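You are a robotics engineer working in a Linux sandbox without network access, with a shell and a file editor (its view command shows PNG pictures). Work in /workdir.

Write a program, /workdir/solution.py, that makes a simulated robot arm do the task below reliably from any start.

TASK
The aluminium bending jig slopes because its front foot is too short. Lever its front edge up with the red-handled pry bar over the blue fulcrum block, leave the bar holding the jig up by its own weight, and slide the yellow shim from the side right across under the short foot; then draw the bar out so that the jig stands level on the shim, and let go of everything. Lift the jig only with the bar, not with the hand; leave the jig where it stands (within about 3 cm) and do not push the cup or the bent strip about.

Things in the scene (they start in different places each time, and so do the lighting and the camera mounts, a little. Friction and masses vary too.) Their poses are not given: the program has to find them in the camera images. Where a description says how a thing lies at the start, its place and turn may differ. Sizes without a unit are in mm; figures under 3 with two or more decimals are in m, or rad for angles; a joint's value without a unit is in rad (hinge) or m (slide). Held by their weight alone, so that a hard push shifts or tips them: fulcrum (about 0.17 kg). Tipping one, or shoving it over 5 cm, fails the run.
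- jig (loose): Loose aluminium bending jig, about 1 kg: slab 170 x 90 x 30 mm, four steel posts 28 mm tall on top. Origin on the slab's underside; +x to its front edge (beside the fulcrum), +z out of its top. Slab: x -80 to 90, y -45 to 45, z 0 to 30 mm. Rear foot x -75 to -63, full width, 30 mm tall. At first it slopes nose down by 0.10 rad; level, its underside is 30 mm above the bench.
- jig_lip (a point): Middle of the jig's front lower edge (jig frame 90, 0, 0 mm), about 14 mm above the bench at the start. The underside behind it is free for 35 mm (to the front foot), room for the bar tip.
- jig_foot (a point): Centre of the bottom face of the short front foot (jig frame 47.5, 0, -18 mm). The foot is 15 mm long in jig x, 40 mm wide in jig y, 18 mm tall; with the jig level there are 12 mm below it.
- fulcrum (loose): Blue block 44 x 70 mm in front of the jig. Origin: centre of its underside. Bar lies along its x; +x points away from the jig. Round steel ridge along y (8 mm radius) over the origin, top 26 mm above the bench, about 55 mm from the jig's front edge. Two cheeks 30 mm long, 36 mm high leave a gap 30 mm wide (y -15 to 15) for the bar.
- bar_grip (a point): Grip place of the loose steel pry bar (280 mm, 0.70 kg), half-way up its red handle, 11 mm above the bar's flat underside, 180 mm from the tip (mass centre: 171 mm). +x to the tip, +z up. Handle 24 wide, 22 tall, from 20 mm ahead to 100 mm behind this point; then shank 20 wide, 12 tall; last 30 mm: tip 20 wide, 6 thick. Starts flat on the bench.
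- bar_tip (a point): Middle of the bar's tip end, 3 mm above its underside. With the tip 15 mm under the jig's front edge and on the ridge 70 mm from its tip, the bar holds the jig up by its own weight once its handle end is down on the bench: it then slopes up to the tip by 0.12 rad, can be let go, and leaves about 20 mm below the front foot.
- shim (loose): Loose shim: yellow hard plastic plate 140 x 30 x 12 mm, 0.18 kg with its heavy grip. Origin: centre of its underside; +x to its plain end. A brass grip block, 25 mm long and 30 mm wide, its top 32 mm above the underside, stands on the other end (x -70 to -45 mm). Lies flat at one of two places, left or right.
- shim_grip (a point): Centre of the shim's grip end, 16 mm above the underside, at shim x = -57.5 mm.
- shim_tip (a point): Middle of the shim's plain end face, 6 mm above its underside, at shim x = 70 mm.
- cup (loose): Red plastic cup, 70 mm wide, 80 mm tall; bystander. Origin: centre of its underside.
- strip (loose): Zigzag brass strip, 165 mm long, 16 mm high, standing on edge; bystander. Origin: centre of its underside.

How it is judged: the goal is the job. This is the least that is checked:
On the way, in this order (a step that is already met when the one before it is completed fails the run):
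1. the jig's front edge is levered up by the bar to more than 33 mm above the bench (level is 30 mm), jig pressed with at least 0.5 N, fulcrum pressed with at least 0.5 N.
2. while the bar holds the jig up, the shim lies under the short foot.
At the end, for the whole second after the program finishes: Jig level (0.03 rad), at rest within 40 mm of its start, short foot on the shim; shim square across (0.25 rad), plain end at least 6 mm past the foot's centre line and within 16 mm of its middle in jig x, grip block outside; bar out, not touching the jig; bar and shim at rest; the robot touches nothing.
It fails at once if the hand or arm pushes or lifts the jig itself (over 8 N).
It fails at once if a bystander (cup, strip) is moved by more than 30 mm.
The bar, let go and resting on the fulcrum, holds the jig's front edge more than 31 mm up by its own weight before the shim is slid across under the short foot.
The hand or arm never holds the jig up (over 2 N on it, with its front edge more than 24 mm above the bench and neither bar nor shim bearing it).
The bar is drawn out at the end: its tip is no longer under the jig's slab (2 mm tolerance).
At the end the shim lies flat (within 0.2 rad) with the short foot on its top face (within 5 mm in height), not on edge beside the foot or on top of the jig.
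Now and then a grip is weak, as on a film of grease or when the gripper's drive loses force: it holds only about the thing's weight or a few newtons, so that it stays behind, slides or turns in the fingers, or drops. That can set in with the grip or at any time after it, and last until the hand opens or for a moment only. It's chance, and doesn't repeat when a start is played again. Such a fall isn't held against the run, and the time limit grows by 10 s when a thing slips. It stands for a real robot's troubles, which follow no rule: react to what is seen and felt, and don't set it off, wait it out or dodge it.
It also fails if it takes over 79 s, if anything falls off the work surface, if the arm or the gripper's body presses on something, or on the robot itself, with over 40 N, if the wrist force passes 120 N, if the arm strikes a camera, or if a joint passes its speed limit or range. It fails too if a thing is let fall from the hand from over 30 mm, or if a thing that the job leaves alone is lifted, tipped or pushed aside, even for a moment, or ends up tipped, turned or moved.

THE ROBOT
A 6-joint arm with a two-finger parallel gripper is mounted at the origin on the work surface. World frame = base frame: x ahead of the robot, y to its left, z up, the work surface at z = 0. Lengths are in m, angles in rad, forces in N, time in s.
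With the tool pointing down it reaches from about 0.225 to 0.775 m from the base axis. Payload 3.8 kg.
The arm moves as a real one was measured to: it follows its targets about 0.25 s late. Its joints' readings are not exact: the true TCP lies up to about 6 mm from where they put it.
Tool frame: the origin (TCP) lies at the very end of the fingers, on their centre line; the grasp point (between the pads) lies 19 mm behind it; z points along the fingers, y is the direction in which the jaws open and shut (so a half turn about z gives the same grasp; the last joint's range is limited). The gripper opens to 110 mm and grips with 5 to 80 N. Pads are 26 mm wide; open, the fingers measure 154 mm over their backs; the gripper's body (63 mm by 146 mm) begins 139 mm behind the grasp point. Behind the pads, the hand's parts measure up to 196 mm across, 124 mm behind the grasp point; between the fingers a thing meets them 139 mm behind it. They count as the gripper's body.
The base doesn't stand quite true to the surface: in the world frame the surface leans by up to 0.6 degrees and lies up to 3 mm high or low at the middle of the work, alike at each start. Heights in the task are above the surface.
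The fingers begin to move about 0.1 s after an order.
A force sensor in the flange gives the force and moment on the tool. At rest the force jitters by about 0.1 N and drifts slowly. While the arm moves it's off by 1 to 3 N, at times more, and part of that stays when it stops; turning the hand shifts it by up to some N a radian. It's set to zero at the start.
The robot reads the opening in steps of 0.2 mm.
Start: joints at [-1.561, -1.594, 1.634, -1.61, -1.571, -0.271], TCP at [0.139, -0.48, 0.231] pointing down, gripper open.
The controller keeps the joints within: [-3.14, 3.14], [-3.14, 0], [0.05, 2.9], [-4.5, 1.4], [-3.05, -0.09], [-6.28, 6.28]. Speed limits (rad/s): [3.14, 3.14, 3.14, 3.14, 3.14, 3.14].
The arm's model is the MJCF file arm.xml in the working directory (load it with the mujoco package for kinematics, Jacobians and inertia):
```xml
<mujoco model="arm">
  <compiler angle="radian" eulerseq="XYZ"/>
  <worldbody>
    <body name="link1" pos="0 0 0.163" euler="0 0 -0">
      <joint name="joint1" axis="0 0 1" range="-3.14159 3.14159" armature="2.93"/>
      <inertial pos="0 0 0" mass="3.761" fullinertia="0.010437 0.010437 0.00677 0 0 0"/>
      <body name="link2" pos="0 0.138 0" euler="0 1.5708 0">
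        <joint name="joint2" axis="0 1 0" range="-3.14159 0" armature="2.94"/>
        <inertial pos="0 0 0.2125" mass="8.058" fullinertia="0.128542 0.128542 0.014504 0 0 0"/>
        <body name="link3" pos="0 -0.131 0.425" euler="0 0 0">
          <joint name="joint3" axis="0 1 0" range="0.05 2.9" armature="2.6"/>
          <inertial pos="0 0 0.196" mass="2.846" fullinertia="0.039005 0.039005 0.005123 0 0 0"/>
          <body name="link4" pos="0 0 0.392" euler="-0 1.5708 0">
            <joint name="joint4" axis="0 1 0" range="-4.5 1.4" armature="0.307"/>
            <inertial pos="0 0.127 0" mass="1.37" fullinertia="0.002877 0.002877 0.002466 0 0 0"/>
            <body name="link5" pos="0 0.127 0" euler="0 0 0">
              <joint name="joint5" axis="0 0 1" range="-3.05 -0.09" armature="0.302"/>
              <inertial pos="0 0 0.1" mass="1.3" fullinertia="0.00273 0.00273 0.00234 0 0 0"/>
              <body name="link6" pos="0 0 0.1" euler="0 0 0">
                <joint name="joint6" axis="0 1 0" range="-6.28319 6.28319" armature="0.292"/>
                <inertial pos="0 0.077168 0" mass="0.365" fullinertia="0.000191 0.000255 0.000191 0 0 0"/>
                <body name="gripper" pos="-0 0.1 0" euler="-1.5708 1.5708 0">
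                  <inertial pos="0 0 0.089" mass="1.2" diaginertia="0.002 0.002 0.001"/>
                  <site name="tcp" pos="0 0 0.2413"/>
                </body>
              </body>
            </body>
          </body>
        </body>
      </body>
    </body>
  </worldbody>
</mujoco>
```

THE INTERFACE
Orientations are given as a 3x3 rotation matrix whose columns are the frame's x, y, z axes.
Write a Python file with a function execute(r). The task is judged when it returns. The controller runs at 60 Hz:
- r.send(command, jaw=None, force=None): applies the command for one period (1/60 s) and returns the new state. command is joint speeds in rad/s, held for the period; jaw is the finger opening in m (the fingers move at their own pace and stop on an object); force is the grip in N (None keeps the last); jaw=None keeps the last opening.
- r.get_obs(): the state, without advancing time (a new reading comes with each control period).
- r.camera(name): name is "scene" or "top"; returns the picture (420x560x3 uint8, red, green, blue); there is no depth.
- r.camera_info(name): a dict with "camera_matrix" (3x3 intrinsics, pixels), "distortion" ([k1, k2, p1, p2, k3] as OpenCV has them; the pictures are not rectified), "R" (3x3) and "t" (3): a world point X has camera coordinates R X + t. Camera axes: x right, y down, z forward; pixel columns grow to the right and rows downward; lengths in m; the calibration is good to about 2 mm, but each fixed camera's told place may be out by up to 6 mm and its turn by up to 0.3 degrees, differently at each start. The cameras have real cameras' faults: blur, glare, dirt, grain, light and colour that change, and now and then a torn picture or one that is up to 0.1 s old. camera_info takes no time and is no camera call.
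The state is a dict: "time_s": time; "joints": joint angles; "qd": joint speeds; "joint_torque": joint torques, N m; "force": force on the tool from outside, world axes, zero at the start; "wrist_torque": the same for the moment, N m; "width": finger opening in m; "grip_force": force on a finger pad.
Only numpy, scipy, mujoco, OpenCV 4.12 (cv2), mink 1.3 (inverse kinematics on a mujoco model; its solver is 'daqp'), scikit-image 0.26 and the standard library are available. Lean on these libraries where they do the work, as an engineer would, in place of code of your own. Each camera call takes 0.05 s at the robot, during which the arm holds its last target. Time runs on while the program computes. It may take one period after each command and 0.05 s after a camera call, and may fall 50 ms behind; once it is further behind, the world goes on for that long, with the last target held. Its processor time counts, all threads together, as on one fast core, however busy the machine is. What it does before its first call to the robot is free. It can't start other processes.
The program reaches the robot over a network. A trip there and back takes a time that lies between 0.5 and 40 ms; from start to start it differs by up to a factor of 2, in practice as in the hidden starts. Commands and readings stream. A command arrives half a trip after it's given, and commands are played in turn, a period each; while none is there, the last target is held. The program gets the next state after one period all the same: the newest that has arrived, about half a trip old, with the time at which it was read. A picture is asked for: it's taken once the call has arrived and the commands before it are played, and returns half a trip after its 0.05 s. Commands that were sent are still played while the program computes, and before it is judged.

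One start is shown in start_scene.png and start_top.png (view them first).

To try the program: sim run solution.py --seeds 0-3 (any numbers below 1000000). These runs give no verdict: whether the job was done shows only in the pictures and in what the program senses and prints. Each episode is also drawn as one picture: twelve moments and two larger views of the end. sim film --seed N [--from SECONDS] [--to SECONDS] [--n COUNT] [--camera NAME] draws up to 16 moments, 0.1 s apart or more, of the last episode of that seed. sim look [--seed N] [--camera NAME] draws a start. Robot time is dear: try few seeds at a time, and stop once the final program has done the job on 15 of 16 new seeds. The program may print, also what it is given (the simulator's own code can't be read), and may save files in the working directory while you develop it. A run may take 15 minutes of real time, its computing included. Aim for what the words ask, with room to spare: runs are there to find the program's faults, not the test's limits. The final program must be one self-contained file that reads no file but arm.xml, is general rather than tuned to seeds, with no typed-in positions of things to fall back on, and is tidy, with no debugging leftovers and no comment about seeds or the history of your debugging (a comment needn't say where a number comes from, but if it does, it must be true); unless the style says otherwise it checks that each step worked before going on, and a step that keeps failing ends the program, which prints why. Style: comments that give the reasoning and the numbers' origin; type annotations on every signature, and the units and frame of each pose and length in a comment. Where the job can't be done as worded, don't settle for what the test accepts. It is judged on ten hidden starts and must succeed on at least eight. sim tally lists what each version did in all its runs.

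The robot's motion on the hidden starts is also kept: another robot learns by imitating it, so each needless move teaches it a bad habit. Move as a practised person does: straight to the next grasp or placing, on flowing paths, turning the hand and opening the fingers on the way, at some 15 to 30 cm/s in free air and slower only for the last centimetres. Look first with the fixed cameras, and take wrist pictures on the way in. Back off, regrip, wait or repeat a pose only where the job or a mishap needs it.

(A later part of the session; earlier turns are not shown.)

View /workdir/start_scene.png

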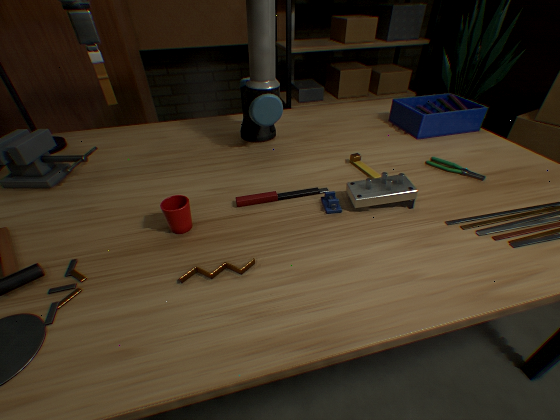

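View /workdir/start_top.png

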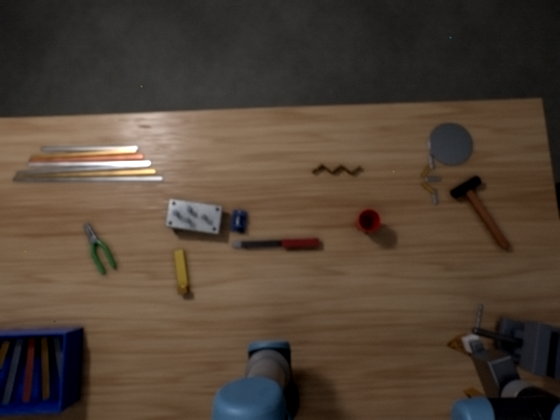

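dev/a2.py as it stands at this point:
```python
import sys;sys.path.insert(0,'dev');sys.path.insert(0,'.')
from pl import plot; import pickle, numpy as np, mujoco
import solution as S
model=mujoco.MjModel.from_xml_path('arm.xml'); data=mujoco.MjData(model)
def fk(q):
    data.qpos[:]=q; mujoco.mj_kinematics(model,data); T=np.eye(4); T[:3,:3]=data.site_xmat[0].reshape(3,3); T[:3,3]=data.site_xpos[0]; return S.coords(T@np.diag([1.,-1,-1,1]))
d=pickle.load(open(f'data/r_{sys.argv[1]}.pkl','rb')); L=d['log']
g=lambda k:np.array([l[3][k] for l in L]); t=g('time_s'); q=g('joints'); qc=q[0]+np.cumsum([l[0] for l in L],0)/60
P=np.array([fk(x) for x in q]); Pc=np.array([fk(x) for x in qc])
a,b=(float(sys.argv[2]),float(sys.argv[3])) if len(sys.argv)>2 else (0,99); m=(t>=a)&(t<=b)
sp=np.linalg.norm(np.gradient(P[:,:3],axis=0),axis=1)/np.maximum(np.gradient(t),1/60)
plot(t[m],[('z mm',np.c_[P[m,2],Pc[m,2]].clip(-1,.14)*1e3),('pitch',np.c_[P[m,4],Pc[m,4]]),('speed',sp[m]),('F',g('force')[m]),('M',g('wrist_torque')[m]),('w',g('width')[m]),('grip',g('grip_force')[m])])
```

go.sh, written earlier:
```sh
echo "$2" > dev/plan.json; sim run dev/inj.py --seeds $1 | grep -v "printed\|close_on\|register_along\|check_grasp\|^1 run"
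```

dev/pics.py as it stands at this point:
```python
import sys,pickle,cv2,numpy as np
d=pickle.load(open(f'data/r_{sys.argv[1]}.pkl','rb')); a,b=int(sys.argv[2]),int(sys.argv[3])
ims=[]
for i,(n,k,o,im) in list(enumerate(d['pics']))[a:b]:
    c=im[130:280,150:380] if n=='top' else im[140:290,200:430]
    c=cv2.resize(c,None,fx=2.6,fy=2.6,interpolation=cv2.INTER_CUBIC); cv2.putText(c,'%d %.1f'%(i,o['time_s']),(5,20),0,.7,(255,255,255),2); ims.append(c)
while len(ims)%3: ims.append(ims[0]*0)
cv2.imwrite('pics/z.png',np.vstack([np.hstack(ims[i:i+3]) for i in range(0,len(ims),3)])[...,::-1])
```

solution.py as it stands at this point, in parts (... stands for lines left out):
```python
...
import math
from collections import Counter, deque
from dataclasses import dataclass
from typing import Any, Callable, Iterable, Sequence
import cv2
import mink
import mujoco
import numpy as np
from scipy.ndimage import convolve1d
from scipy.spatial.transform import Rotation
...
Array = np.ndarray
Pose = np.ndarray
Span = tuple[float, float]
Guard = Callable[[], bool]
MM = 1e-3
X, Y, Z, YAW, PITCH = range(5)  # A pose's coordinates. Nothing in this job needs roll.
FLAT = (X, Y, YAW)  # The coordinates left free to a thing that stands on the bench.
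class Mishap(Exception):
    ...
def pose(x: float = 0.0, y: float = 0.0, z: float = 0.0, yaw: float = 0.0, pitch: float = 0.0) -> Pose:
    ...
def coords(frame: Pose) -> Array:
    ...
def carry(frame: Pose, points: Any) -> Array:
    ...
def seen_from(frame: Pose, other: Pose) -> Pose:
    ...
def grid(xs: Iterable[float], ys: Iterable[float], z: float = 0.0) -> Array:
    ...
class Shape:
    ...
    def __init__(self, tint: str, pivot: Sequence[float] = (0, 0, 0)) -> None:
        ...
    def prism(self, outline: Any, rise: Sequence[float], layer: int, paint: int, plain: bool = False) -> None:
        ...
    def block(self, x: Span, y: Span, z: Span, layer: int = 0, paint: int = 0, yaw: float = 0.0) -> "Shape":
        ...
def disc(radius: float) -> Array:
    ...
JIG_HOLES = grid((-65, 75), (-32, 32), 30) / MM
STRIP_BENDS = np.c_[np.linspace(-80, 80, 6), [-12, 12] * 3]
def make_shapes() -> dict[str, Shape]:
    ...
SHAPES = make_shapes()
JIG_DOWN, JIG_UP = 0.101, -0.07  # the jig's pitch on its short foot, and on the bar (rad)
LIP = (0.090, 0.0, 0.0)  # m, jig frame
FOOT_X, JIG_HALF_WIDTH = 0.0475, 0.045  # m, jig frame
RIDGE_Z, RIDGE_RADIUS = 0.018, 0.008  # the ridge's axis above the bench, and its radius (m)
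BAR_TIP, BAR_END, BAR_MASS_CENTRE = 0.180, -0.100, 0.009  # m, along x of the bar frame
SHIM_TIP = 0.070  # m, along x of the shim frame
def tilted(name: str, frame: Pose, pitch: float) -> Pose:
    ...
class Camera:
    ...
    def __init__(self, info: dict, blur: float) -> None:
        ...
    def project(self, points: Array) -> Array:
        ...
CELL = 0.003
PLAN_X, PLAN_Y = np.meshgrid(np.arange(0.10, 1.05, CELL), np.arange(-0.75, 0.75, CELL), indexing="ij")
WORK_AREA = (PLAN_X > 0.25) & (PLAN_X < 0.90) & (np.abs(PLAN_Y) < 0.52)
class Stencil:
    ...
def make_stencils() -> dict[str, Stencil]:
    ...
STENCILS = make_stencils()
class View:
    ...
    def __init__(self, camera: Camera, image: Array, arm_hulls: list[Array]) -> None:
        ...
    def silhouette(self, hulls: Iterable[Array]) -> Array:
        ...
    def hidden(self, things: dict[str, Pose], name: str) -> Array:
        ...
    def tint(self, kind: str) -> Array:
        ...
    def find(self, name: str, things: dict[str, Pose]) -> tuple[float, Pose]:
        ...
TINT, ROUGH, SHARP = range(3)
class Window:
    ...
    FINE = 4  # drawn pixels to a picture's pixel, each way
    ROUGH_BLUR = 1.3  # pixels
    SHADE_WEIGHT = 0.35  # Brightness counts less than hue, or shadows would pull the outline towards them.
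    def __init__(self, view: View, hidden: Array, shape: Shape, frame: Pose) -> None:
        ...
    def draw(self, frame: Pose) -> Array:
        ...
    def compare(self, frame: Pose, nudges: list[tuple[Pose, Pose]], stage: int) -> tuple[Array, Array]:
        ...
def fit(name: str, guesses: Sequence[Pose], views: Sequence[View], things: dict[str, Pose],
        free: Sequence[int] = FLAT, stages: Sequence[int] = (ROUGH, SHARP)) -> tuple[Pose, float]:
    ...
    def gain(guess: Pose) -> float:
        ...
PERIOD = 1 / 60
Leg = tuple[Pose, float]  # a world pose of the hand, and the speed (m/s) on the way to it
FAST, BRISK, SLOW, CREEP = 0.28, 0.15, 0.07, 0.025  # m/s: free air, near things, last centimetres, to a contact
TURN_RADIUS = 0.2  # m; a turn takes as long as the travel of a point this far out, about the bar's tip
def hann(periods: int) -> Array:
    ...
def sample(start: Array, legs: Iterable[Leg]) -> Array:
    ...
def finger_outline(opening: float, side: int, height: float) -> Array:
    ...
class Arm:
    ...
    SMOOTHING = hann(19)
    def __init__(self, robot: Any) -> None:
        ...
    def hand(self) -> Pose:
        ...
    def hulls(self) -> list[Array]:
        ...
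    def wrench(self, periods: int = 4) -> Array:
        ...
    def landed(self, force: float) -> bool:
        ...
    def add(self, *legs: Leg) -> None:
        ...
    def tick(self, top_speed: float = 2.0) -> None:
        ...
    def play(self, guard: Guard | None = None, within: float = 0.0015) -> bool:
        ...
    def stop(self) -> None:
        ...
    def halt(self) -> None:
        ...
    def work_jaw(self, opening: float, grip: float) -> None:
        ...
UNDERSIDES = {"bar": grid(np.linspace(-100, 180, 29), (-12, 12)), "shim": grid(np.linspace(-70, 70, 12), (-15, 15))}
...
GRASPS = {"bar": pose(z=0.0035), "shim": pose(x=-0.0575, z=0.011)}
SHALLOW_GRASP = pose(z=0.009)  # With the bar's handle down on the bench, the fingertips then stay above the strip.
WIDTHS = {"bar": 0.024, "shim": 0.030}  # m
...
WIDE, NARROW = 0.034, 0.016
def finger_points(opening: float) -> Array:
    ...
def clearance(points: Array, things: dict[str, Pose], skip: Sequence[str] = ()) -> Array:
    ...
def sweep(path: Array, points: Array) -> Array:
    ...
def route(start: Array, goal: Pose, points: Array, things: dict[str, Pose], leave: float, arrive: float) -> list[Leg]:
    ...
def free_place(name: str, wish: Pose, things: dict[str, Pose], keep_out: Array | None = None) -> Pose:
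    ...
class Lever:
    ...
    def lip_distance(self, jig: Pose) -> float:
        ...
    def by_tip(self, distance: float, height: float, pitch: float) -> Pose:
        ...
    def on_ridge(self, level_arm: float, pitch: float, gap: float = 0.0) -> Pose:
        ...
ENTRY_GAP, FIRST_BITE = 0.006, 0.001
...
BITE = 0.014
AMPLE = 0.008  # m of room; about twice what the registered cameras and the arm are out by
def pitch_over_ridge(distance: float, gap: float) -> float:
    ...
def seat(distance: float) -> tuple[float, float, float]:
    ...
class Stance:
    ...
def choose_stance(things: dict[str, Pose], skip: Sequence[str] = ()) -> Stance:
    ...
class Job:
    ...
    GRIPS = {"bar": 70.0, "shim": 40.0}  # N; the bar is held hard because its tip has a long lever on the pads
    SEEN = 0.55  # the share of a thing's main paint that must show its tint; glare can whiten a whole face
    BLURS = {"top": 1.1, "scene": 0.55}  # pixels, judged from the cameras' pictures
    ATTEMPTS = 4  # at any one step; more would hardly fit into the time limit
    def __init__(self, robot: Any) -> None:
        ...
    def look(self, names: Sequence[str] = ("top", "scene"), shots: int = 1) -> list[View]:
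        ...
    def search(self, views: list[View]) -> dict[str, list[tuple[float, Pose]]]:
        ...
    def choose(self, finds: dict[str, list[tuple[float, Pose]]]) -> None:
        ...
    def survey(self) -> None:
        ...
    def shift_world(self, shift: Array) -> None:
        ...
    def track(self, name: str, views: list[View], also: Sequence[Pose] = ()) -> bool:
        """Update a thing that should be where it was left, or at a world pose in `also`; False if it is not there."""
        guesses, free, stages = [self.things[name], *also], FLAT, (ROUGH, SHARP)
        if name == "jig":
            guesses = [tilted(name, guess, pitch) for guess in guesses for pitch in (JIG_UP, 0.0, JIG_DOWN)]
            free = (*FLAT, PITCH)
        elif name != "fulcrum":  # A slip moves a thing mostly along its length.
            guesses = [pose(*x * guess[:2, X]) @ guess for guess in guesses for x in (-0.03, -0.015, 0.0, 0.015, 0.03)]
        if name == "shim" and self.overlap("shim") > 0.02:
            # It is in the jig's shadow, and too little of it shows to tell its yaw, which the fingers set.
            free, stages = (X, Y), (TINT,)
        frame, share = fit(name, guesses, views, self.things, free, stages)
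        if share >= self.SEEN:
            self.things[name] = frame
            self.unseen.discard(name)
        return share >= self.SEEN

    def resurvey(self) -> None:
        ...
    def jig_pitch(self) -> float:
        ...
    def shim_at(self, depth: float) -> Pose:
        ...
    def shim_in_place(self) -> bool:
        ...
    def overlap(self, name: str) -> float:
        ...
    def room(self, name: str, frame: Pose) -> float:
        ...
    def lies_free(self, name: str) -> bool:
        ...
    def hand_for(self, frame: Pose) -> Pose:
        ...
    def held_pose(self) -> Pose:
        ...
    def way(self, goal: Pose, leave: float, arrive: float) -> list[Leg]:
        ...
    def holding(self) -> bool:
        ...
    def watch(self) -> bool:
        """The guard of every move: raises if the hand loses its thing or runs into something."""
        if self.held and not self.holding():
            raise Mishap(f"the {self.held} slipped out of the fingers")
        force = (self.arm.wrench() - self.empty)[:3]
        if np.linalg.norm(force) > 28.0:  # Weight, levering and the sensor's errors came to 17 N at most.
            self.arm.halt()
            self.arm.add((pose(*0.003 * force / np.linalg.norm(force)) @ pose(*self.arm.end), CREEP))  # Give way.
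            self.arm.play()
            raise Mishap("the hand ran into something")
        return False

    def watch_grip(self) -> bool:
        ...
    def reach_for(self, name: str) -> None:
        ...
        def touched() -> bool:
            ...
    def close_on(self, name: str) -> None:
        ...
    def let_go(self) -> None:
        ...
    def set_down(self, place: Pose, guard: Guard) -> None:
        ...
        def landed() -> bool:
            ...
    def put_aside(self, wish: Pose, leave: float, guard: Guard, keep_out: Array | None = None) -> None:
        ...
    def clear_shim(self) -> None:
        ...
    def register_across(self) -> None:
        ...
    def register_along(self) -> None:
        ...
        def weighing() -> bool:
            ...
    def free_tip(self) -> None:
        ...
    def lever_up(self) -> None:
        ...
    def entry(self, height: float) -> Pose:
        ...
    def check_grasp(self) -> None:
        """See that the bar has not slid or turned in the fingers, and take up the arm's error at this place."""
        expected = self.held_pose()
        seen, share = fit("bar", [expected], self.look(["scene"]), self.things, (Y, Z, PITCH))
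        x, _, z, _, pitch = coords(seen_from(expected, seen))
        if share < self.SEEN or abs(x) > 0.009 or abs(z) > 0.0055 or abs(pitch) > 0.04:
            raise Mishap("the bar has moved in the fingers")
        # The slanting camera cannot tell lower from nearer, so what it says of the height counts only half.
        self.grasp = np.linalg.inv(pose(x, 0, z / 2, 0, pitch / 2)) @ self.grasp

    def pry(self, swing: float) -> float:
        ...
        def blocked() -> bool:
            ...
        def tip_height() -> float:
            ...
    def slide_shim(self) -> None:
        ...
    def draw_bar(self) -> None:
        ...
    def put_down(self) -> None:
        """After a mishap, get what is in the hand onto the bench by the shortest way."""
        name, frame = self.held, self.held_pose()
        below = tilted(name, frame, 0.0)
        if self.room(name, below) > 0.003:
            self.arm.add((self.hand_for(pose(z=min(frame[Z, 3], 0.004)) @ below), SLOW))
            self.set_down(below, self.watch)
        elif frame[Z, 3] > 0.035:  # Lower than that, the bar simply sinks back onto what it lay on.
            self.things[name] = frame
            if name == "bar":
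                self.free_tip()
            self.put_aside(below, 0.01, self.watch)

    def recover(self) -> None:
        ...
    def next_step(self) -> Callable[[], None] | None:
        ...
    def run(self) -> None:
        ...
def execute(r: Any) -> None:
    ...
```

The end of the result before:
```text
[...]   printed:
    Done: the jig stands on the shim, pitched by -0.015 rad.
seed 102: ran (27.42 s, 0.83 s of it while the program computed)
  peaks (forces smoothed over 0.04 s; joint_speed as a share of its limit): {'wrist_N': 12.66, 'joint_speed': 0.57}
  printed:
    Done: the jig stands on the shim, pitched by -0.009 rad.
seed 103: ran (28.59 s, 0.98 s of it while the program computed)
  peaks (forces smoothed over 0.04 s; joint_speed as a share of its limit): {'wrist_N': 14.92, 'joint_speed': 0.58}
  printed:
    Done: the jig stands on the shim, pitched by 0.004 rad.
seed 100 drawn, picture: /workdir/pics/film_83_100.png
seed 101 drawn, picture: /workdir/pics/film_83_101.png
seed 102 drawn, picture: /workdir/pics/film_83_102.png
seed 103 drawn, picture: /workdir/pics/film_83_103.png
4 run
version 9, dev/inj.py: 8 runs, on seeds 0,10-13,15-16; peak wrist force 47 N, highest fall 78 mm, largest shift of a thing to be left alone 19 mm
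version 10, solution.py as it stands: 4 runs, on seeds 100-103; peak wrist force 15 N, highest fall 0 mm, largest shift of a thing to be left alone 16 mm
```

```bash
cd /workdir && cat > dev/ends.py <<'E'
import sys,cv2,glob,numpy as np
rows=[]
for s in sys.argv[1:]:
    f=sorted(glob.glob(f'pics/film_*_{s}.png'),key=lambda p:int(p.split('_')[1]))[-1]; a=cv2.imread(f)
    first=cv2.resize(a[0:225,0:300],(600,450),interpolation=cv2.INTER_CUBIC); top=a[675:,:600]; last=a[675:,600:]
    z=lambda im,y,x:cv2.resize(im[y:y+190,x:x+380],None,fx=1.65,fy=1.65,interpolation=cv2.INTER_CUBIC)
    r=np.hstack([z(first,160,130),z(last,160,130),z(top,120,110)]); cv2.putText(r,s,(5,22),0,.8,(255,255,255),2); rows.append(r)
cv2.imwrite('pics/z.png',np.vstack(rows))
E
python dev/ends.py 100 101 102 103
```

View /workdir/pics/z.png

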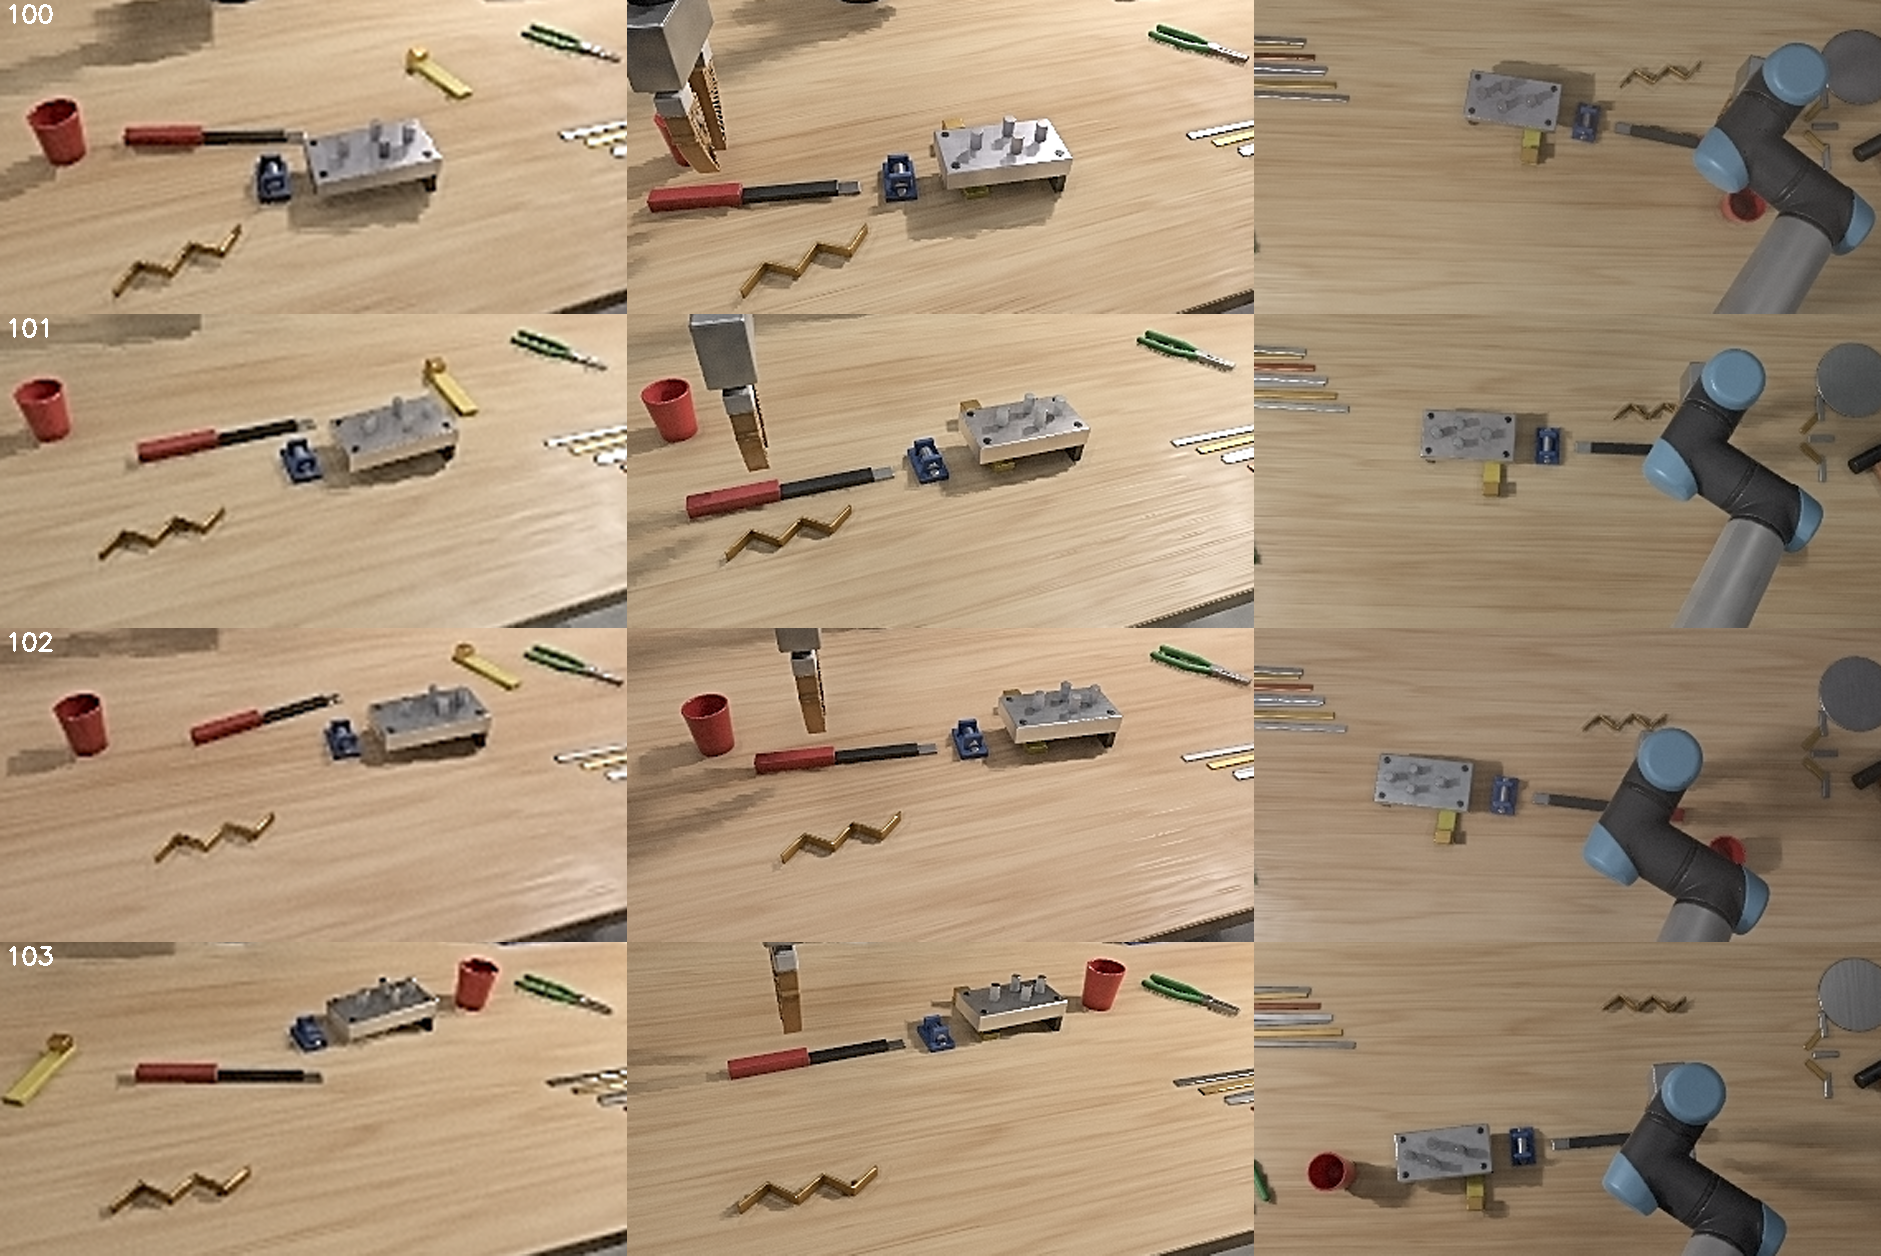

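```bash
cd /workdir && sim run solution.py --seeds 104-109 | grep -v drawn; sim tally | tail -1; python dev/ends.py 104 105 106 107 108 109
```

View /workdir/pics/z.png

```text
seed 104: ran (28.49 s, 1.07 s of it while the program computed)
  peaks (forces smoothed over 0.04 s; joint_speed as a share of its limit): {'wrist_N': 10.43, 'joint_speed': 0.55}
  printed:
    Done: the jig stands on the shim, pitched by 0.003 rad.
seed 105: ran (33.54 s, 1.32 s of it while the program computed)
  peaks (forces smoothed over 0.04 s; joint_speed as a share of its limit): {'wrist_N': 31.11, 'joint_speed': 0.56}
  printed:
    At 6.3 s, in lever_up: the bar has moved in the fingers.
    Done: the jig stands on the shim, pitched by -0.005 rad.
seed 106: ran (28.55 s, 1.04 s of it while the program computed)
  peaks (forces smoothed over 0.04 s; joint_speed as a share of its limit): {'wrist_N': 18.42, 'joint_speed': 0.54}
  printed:
    Done: the jig stands on the shim, pitched by -0.010 rad.
seed 107: ran (27.79 s, 1.07 s of it while the program computed)
  peaks (forces smoothed over 0.04 s; joint_speed as a share of its limit): {'wrist_N': 12.19, 'joint_speed': 0.53}
  printed:
    Done: the jig stands on the shim, pitched by 0.000 rad.
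seed 108: ran (28.72 s, 1.17 s of it while the program computed)
  peaks (forces smoothed over 0.04 s; joint_speed as a share of its limit): {'wrist_N': 11.03, 'joint_speed': 0.54}
  printed:
    Done: the jig stands on the shim, pitched by 0.011 rad.
seed 109: ran (28.67 s, 0.82 s of it while the program computed)
  peaks (forces smoothed over 0.04 s; joint_speed as a share of its limit): {'wrist_N': 13.36, 'joint_speed': 0.55}
  printed:
    Done: the jig stands on the shim, pitched by -0.011 rad.
6 run
version 10, solution.py as it stands: 10 runs, on seeds 100-109; peak wrist force 31 N, highest fall 0 mm, largest shift of a thing to be left alone 16 mm
```

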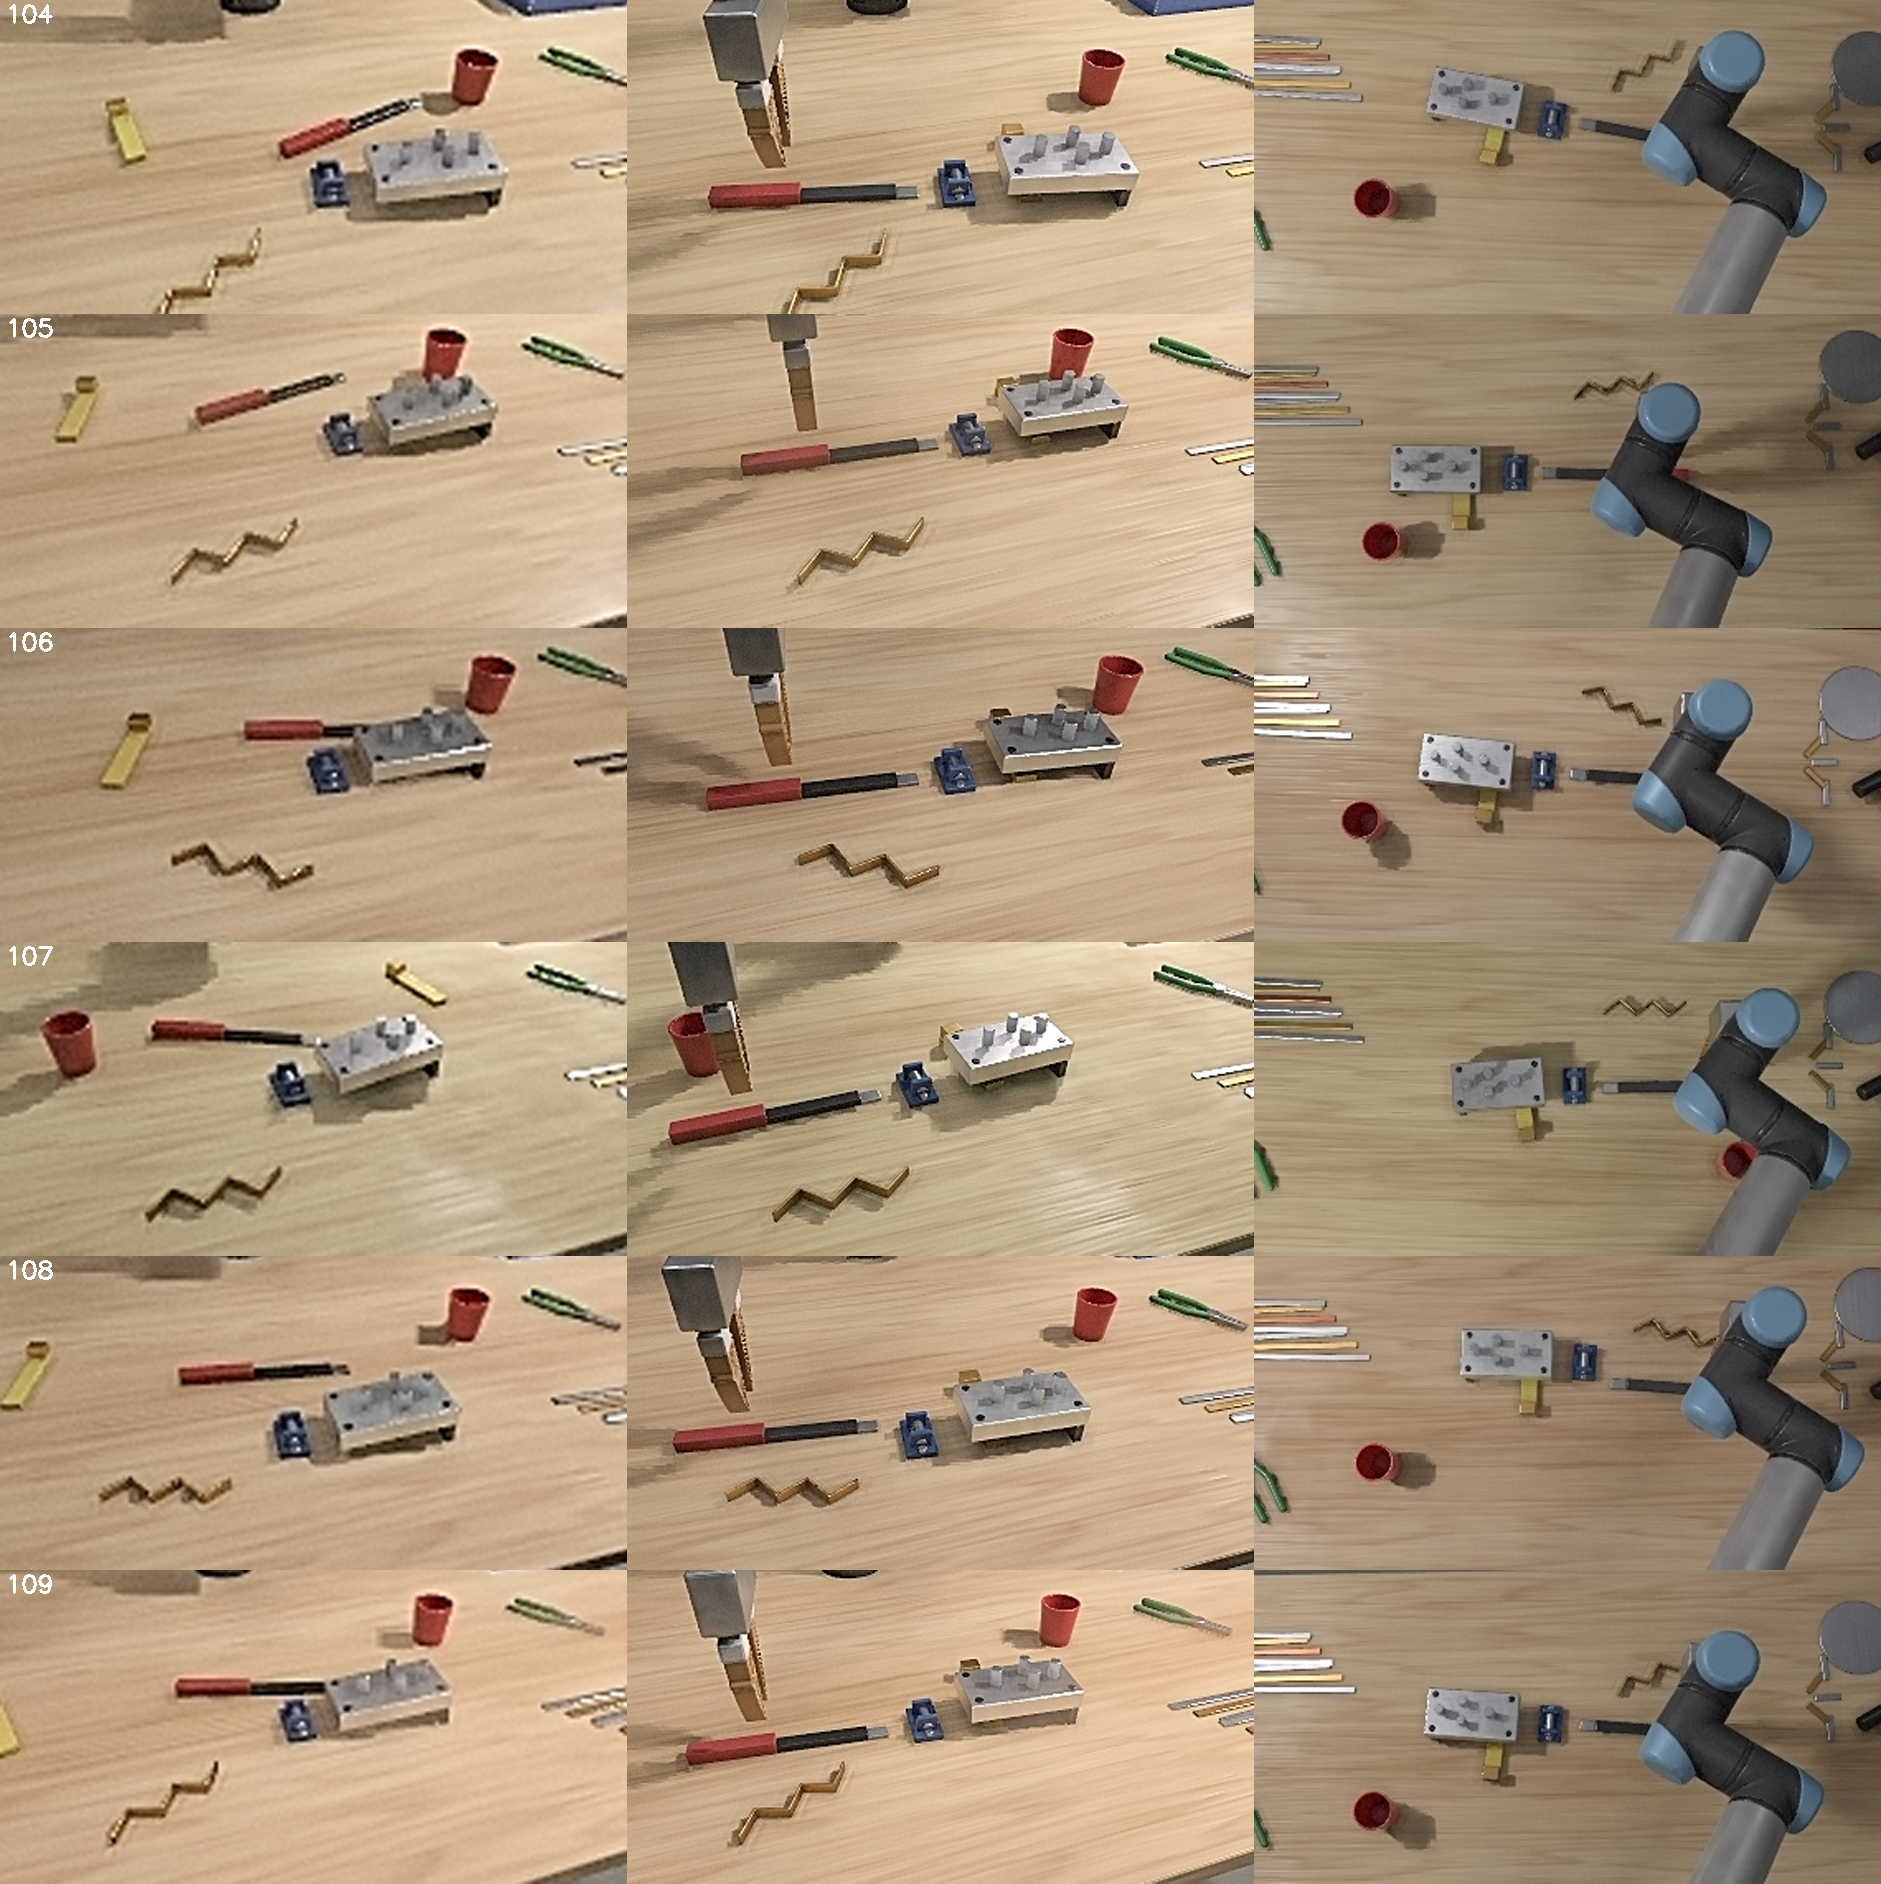

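```bash
cd /workdir && sim film --seed 105 --from 3.8 --to 9.8 --n 16 --camera scene
```

```text
picture: /workdir/pics/part_1_105.png
```

View /workdir/pics/part_1_105.png

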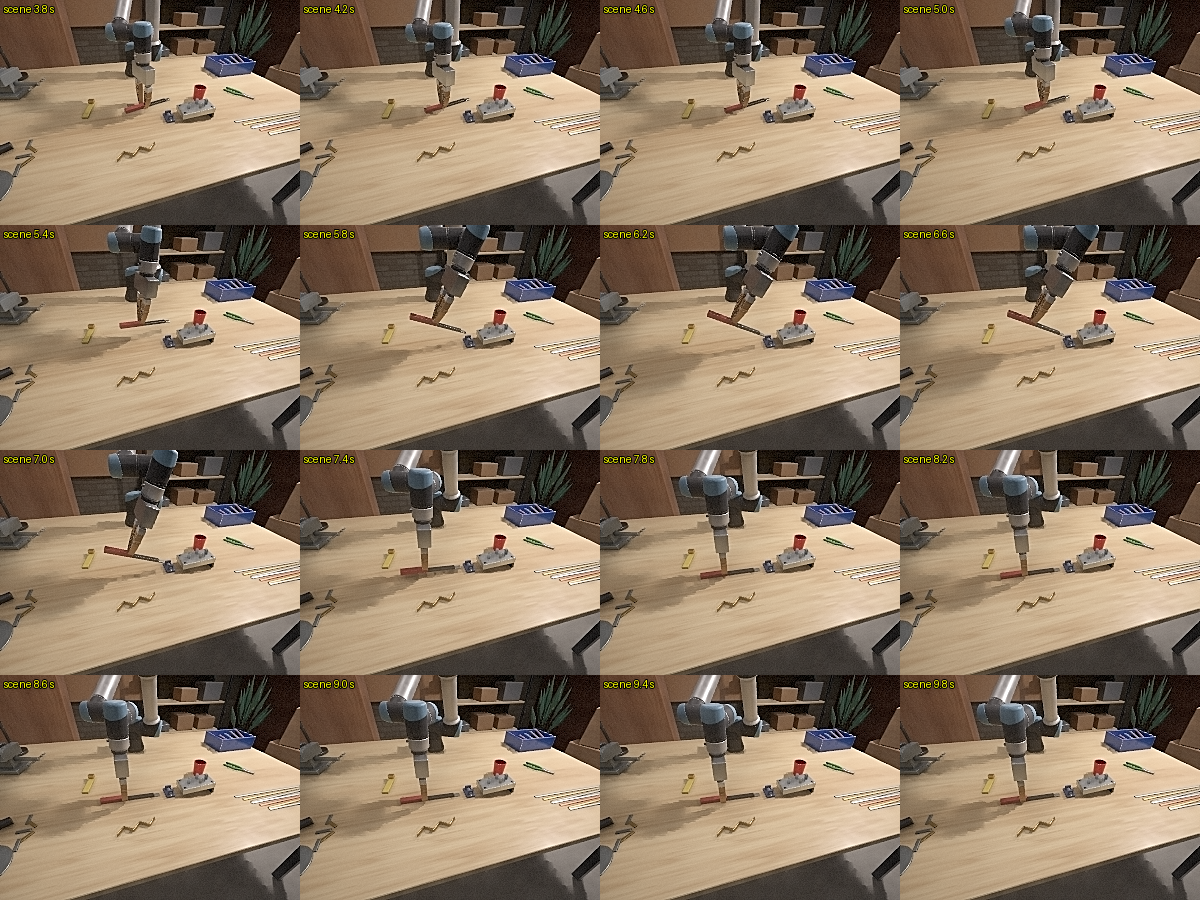

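```bash
cd /workdir && sim run dev/run.py --seeds 105 | grep -v "printed"
```

```text
seed 105: ran (30.57 s, 1.02 s of it while the program computed)
  peaks (forces smoothed over 0.04 s; joint_speed as a share of its limit): {'wrist_N': 30.02, 'joint_speed': 0.56}
      3.9-  4.2 close_on (0.02136, '[-0.1  0.   3.8  0.   0.3]')
        fit bar 2 d [ 0.5  2.3  0.  -0.  -0. ] pitch -0.000 share 1.00 cpu 0.10
      4.2-  4.9 register_along (None, '[8.9 0.  3.8 0.  0.3]')
        fit bar 1 d [ 1.   0.  -0.2 -0.   1. ] pitch 0.530 share 0.97 cpu 0.06
      6.2-  6.2 check_grasp 0.02136
      6.2- 10.8 pry high -0.128 end [ 600.7  -48.7   13.3 1524.8 -126.3] w 0.0214
     10.8- 11.1 let_go [ 600.7  -48.7   13.3 1524.8 -126.3]
        fit jig 2 d [ -3.7  -0.8   5.4  -2.3 -79.3] pitch -0.079 share 1.00 cpu 0.13
        fit bar 2 d [-0.3 -2.8  0.  11.5 -0. ] pitch -0.128 share 1.00 cpu 0.10
     14.1- 14.4 close_on (0.02784, '[-57.5   0.   11.2   0.   -0. ]')
    At 14.6 s, in slide_shim: the grip on the shim went weak.
     15.3- 15.7 let_go [ 435.6 -330.6    1.6 -238.7   -0.6]
        fit jig 2 d [ -2.9   0.    5.2   2.4 -77.3] pitch -0.077 share 1.00 cpu 0.10
        fit fulcrum 2 d [ 0.5 -0.   0.  16.  -0. ] pitch -0.000 share 0.81 cpu 0.04
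        fit shim 2 d [ 32.6  -1.2  -0.  -33.   -0. ] pitch -0.000 share 1.00 cpu 0.09
     16.7- 16.9 close_on (0.02688, '[-57.7   0.   11.2   0.    0. ]')
     20.6- 20.9 let_go [568.6 159.1   2.6 -36.4  -1. ]
        fit shim 2 d [-0.8 -3.   0.  -0.  -0. ] pitch -0.000 share 1.00 cpu 0.06
     23.5- 23.8 close_on (0.01992, '[0.  0.  3.6 0.  0. ]')
     27.8- 28.1 let_go [ 595.4 -177.9   -0.1 1524.8   -0.4]
        fit jig 2 d [ 1.1  1.1  0.4  9.8 -6.5] pitch -0.007 share 1.00 cpu 0.22
    Done: the jig stands on the shim, pitched by -0.007 rad.
    saved r_ed3841
seed 105 drawn, picture: /workdir/pics/film_90_105.png
1 run
```

```bash
cd /workdir && python dev/a2.py ed3841
```

View /workdir/pics/p.png

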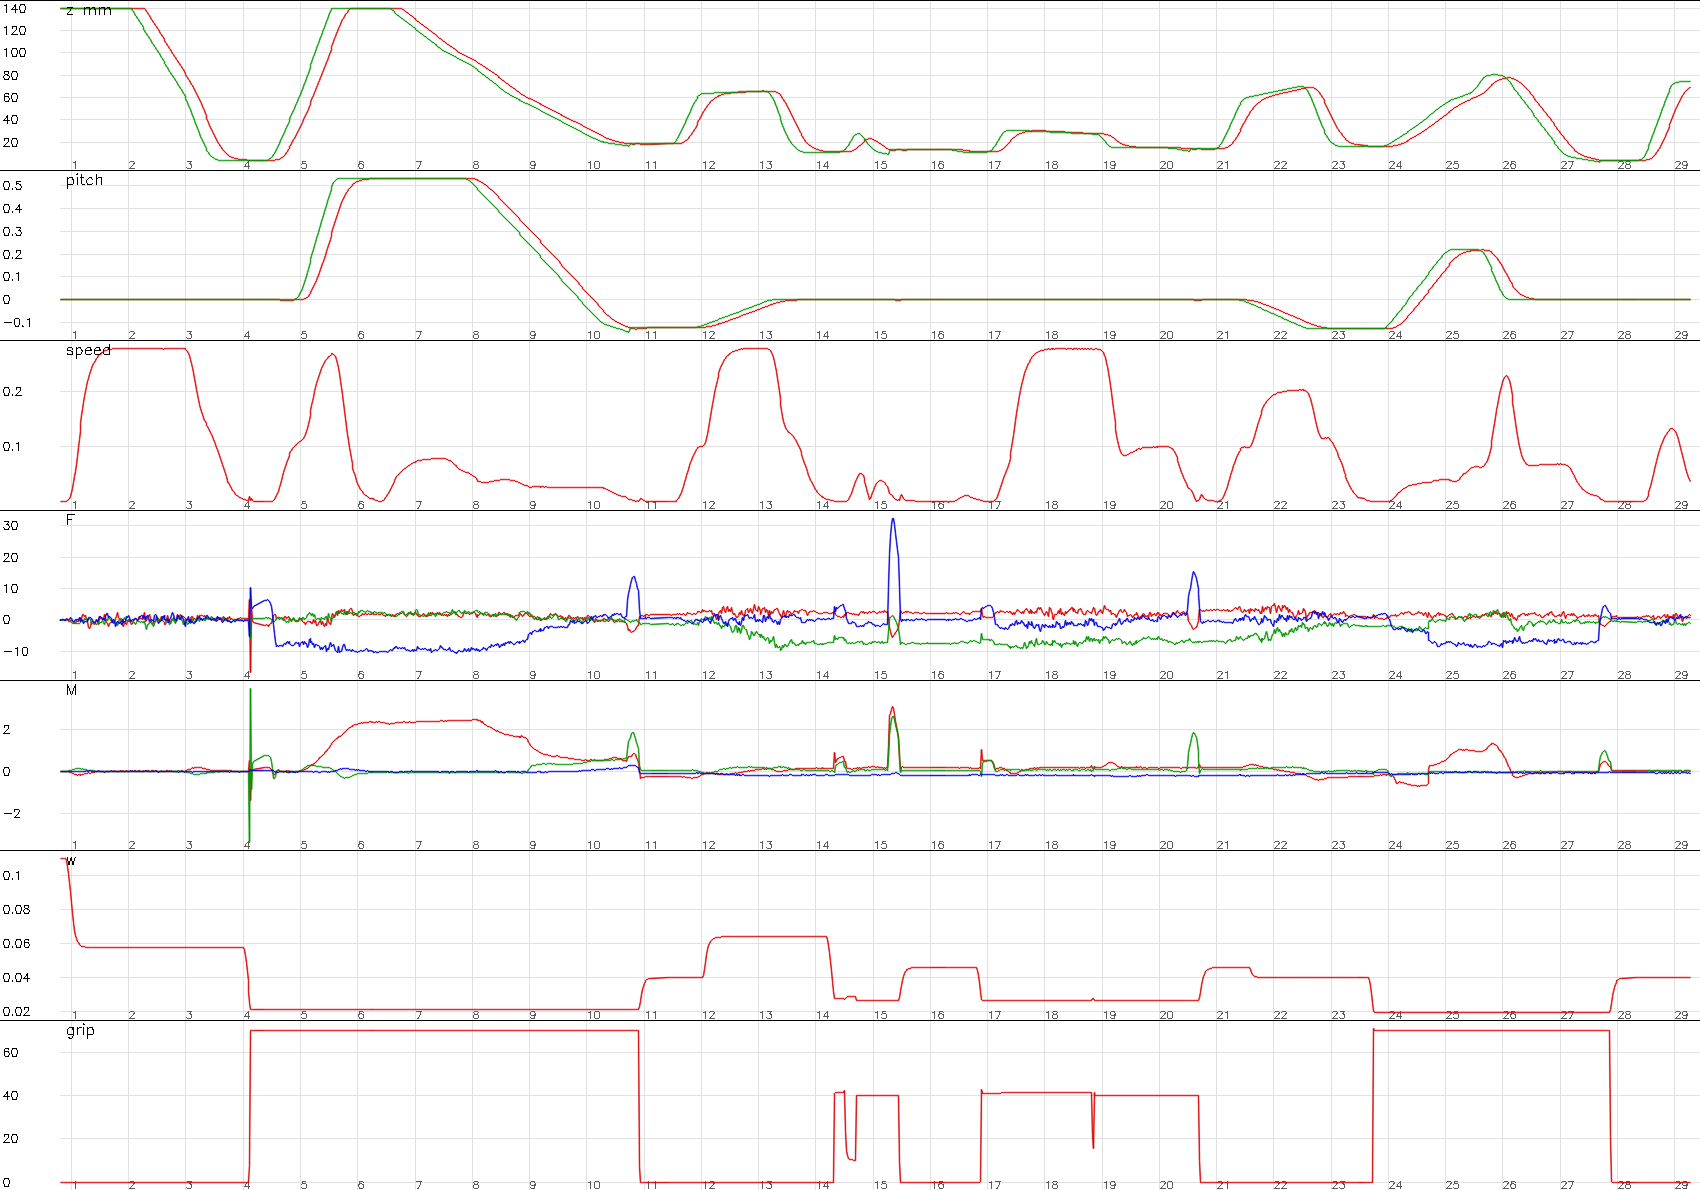

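```bash
cd /workdir && cp solution.py dev/sol_v2.py && python - <<'E'
s=open('solution.py').read()
def rep(a,b,n=1):
    global s
    assert s.count(a)==n,(s.count(a),a)
    s=s.replace(a,b)
rep('''  # Weight, levering and the sensor's errors came to 17 N at most.''','''  # well above the bar's weight (7 N) and the sensor's errors together''')
rep('''        name, frame = self.held, self.held_pose()
        below = tilted(name, frame, 0.0)
''','''        name, frame = self.held, pose(*self.arm.end) @ np.linalg.inv(self.grasp)  # where it is coming to rest
        below = tilted(name, frame, 0.0)
''')
rep('''            self.things[name] = frame
            if name == "bar":
''','''            self.arm.play(self.watch, within=0.005)
            self.things[name] = frame
            if name == "bar":
''')
rep('''        expected = self.held_pose()
        seen, share = fit("bar", [expected], self.look(["scene"]), self.things, (Y, Z, PITCH))
        x, _, z, _, pitch = coords(seen_from(expected, seen))
        if share < self.SEEN or abs(x) > 0.009 or abs(z) > 0.0055 or abs(pitch) > 0.04:
            raise Mishap("the bar has moved in the fingers")
        # The slanting camera cannot tell lower from nearer, so what it says of the height counts only half.
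        self.grasp = np.linalg.inv(pose(x, 0, z / 2, 0, pitch / 2)) @ self.grasp
''','''        for _ in range(2):  # One picture may be torn or old.
            expected = self.held_pose()
            seen, share = fit("bar", [expected], self.look(["scene"]), self.things, (Y, Z, PITCH))
            x, _, z, _, pitch = coords(seen_from(expected, seen))
            if share >= self.SEEN and abs(x) < 0.009 and abs(z) < 0.0055 and abs(pitch) < 0.04:
                # The slanting camera cannot tell lower from nearer, so what it says of the height counts only half.
                self.grasp = np.linalg.inv(pose(x, 0, z / 2, 0, pitch / 2)) @ self.grasp
                return
        raise Mishap("the bar has moved in the fingers")
''')
open('solution.py','w').write(s)
E
awk 'length>120{print FILENAME": "FNR": "length}' solution.py; sh dev/go.sh 17 '[[1,1.5,"weak",30],[3,1.0,"weak",30],[5,1.2,"weak",30]]'
```

```text
seed 17: ran (36.5 s, 1.6 s of it while the program computed)
  peaks (forces smoothed over 0.04 s; joint_speed as a share of its limit): {'wrist_N': 15.06, 'joint_speed': 0.54}
        fit bar 2 d [ 0.1  0.3  0.  -0.  -0. ] pitch -0.000 share 0.96 cpu 0.08
       >>> inject [1, 1.5, 'weak', 30] at 5.5
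    At 5.6 s, in lever_up: the grip on the bar went weak.
      7.4-  7.8 let_go [ 652.8 -270.2    8.7 1487.7    5.8]
        fit jig 2 d [ 3.1  0.4 -6.6  4.9 93.5] pitch 0.093 share 1.00 cpu 0.11
        fit fulcrum 2 d [ 0.   0.1  0.  -1.4 -0. ] pitch -0.000 share 1.00 cpu 0.05
        fit bar 2 d [-115.6  -43.6   -0.  -374.    -0. ] pitch -0.000 share 0.95 cpu 0.11
        fit bar 2 d [ 0.2 -0.6  0.  -0.  -0. ] pitch -0.000 share 0.95 cpu 0.07
        fit bar 1 d [ 0.6  0.1  0.9 -0.   2.9] pitch 0.525 share 0.93 cpu 0.06
     11.0- 15.5 pry high -0.128 end [ 680.  -143.1   13.  1486.5 -128.1] w 0.0199
     15.5- 15.8 let_go [ 680.  -143.1   13.  1486.5 -128.1]
        fit jig 2 d [ -3.    0.2   5.6   6.8 -82.2] pitch -0.082 share 1.00 cpu 0.14
        fit bar 2 d [ 0.2  1.2 -0.   1.9 -0. ] pitch -0.128 share 0.98 cpu 0.07
       >>> inject [3, 1.0, 'weak', 30] at 20.2
    At 20.3 s, in slide_shim: the grip on the shim went weak.
     21.4- 21.7 let_go [ 538.   120.7   -0.2 -124.7   -0.3]
        fit jig 2 d [ -2.7   0.1   5.5  -2.6 -81.2] pitch -0.081 share 1.00 cpu 0.14
        fit fulcrum 2 d [ 0.2  0.1  0.  12.  -0. ] pitch -0.000 share 0.98 cpu 0.06
        fit shim 2 d [ 117.5 -128.7   -0.   170.6   -0. ] pitch -0.000 share 1.00 cpu 0.10
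     25.4- 25.8 let_go [660.9  63.9   0.6 -69.9  -0.5]
        fit shim 2 d [-1.5  0.6  0.  -0.  -0. ] pitch -0.000 share 1.00 cpu 0.05
       >>> inject [5, 1.2, 'weak', 30] at 29.5
    At 29.6 s, in draw_bar: the grip on the bar went weak.
     33.2- 33.5 let_go [ 600.1 -160.8   -0.4 1486.6   -0.2]
        fit jig 2 d [  0.6   0.8   1.1   5.8 -15.6] pitch -0.016 share 1.00 cpu 0.11
        fit fulcrum 2 d [-0.2 -1.   0.  11.7 -0. ] pitch -0.000 share 0.99 cpu 0.05
        fit bar 2 d [  2.3  78.5 -13.2   3.9 128. ] pitch -0.000 share 0.97 cpu 0.10
    Done: the jig stands on the shim, pitched by -0.016 rad.
    saved r_a5a0e5
seed 17 drawn, picture: /workdir/pics/film_91_17.png
```

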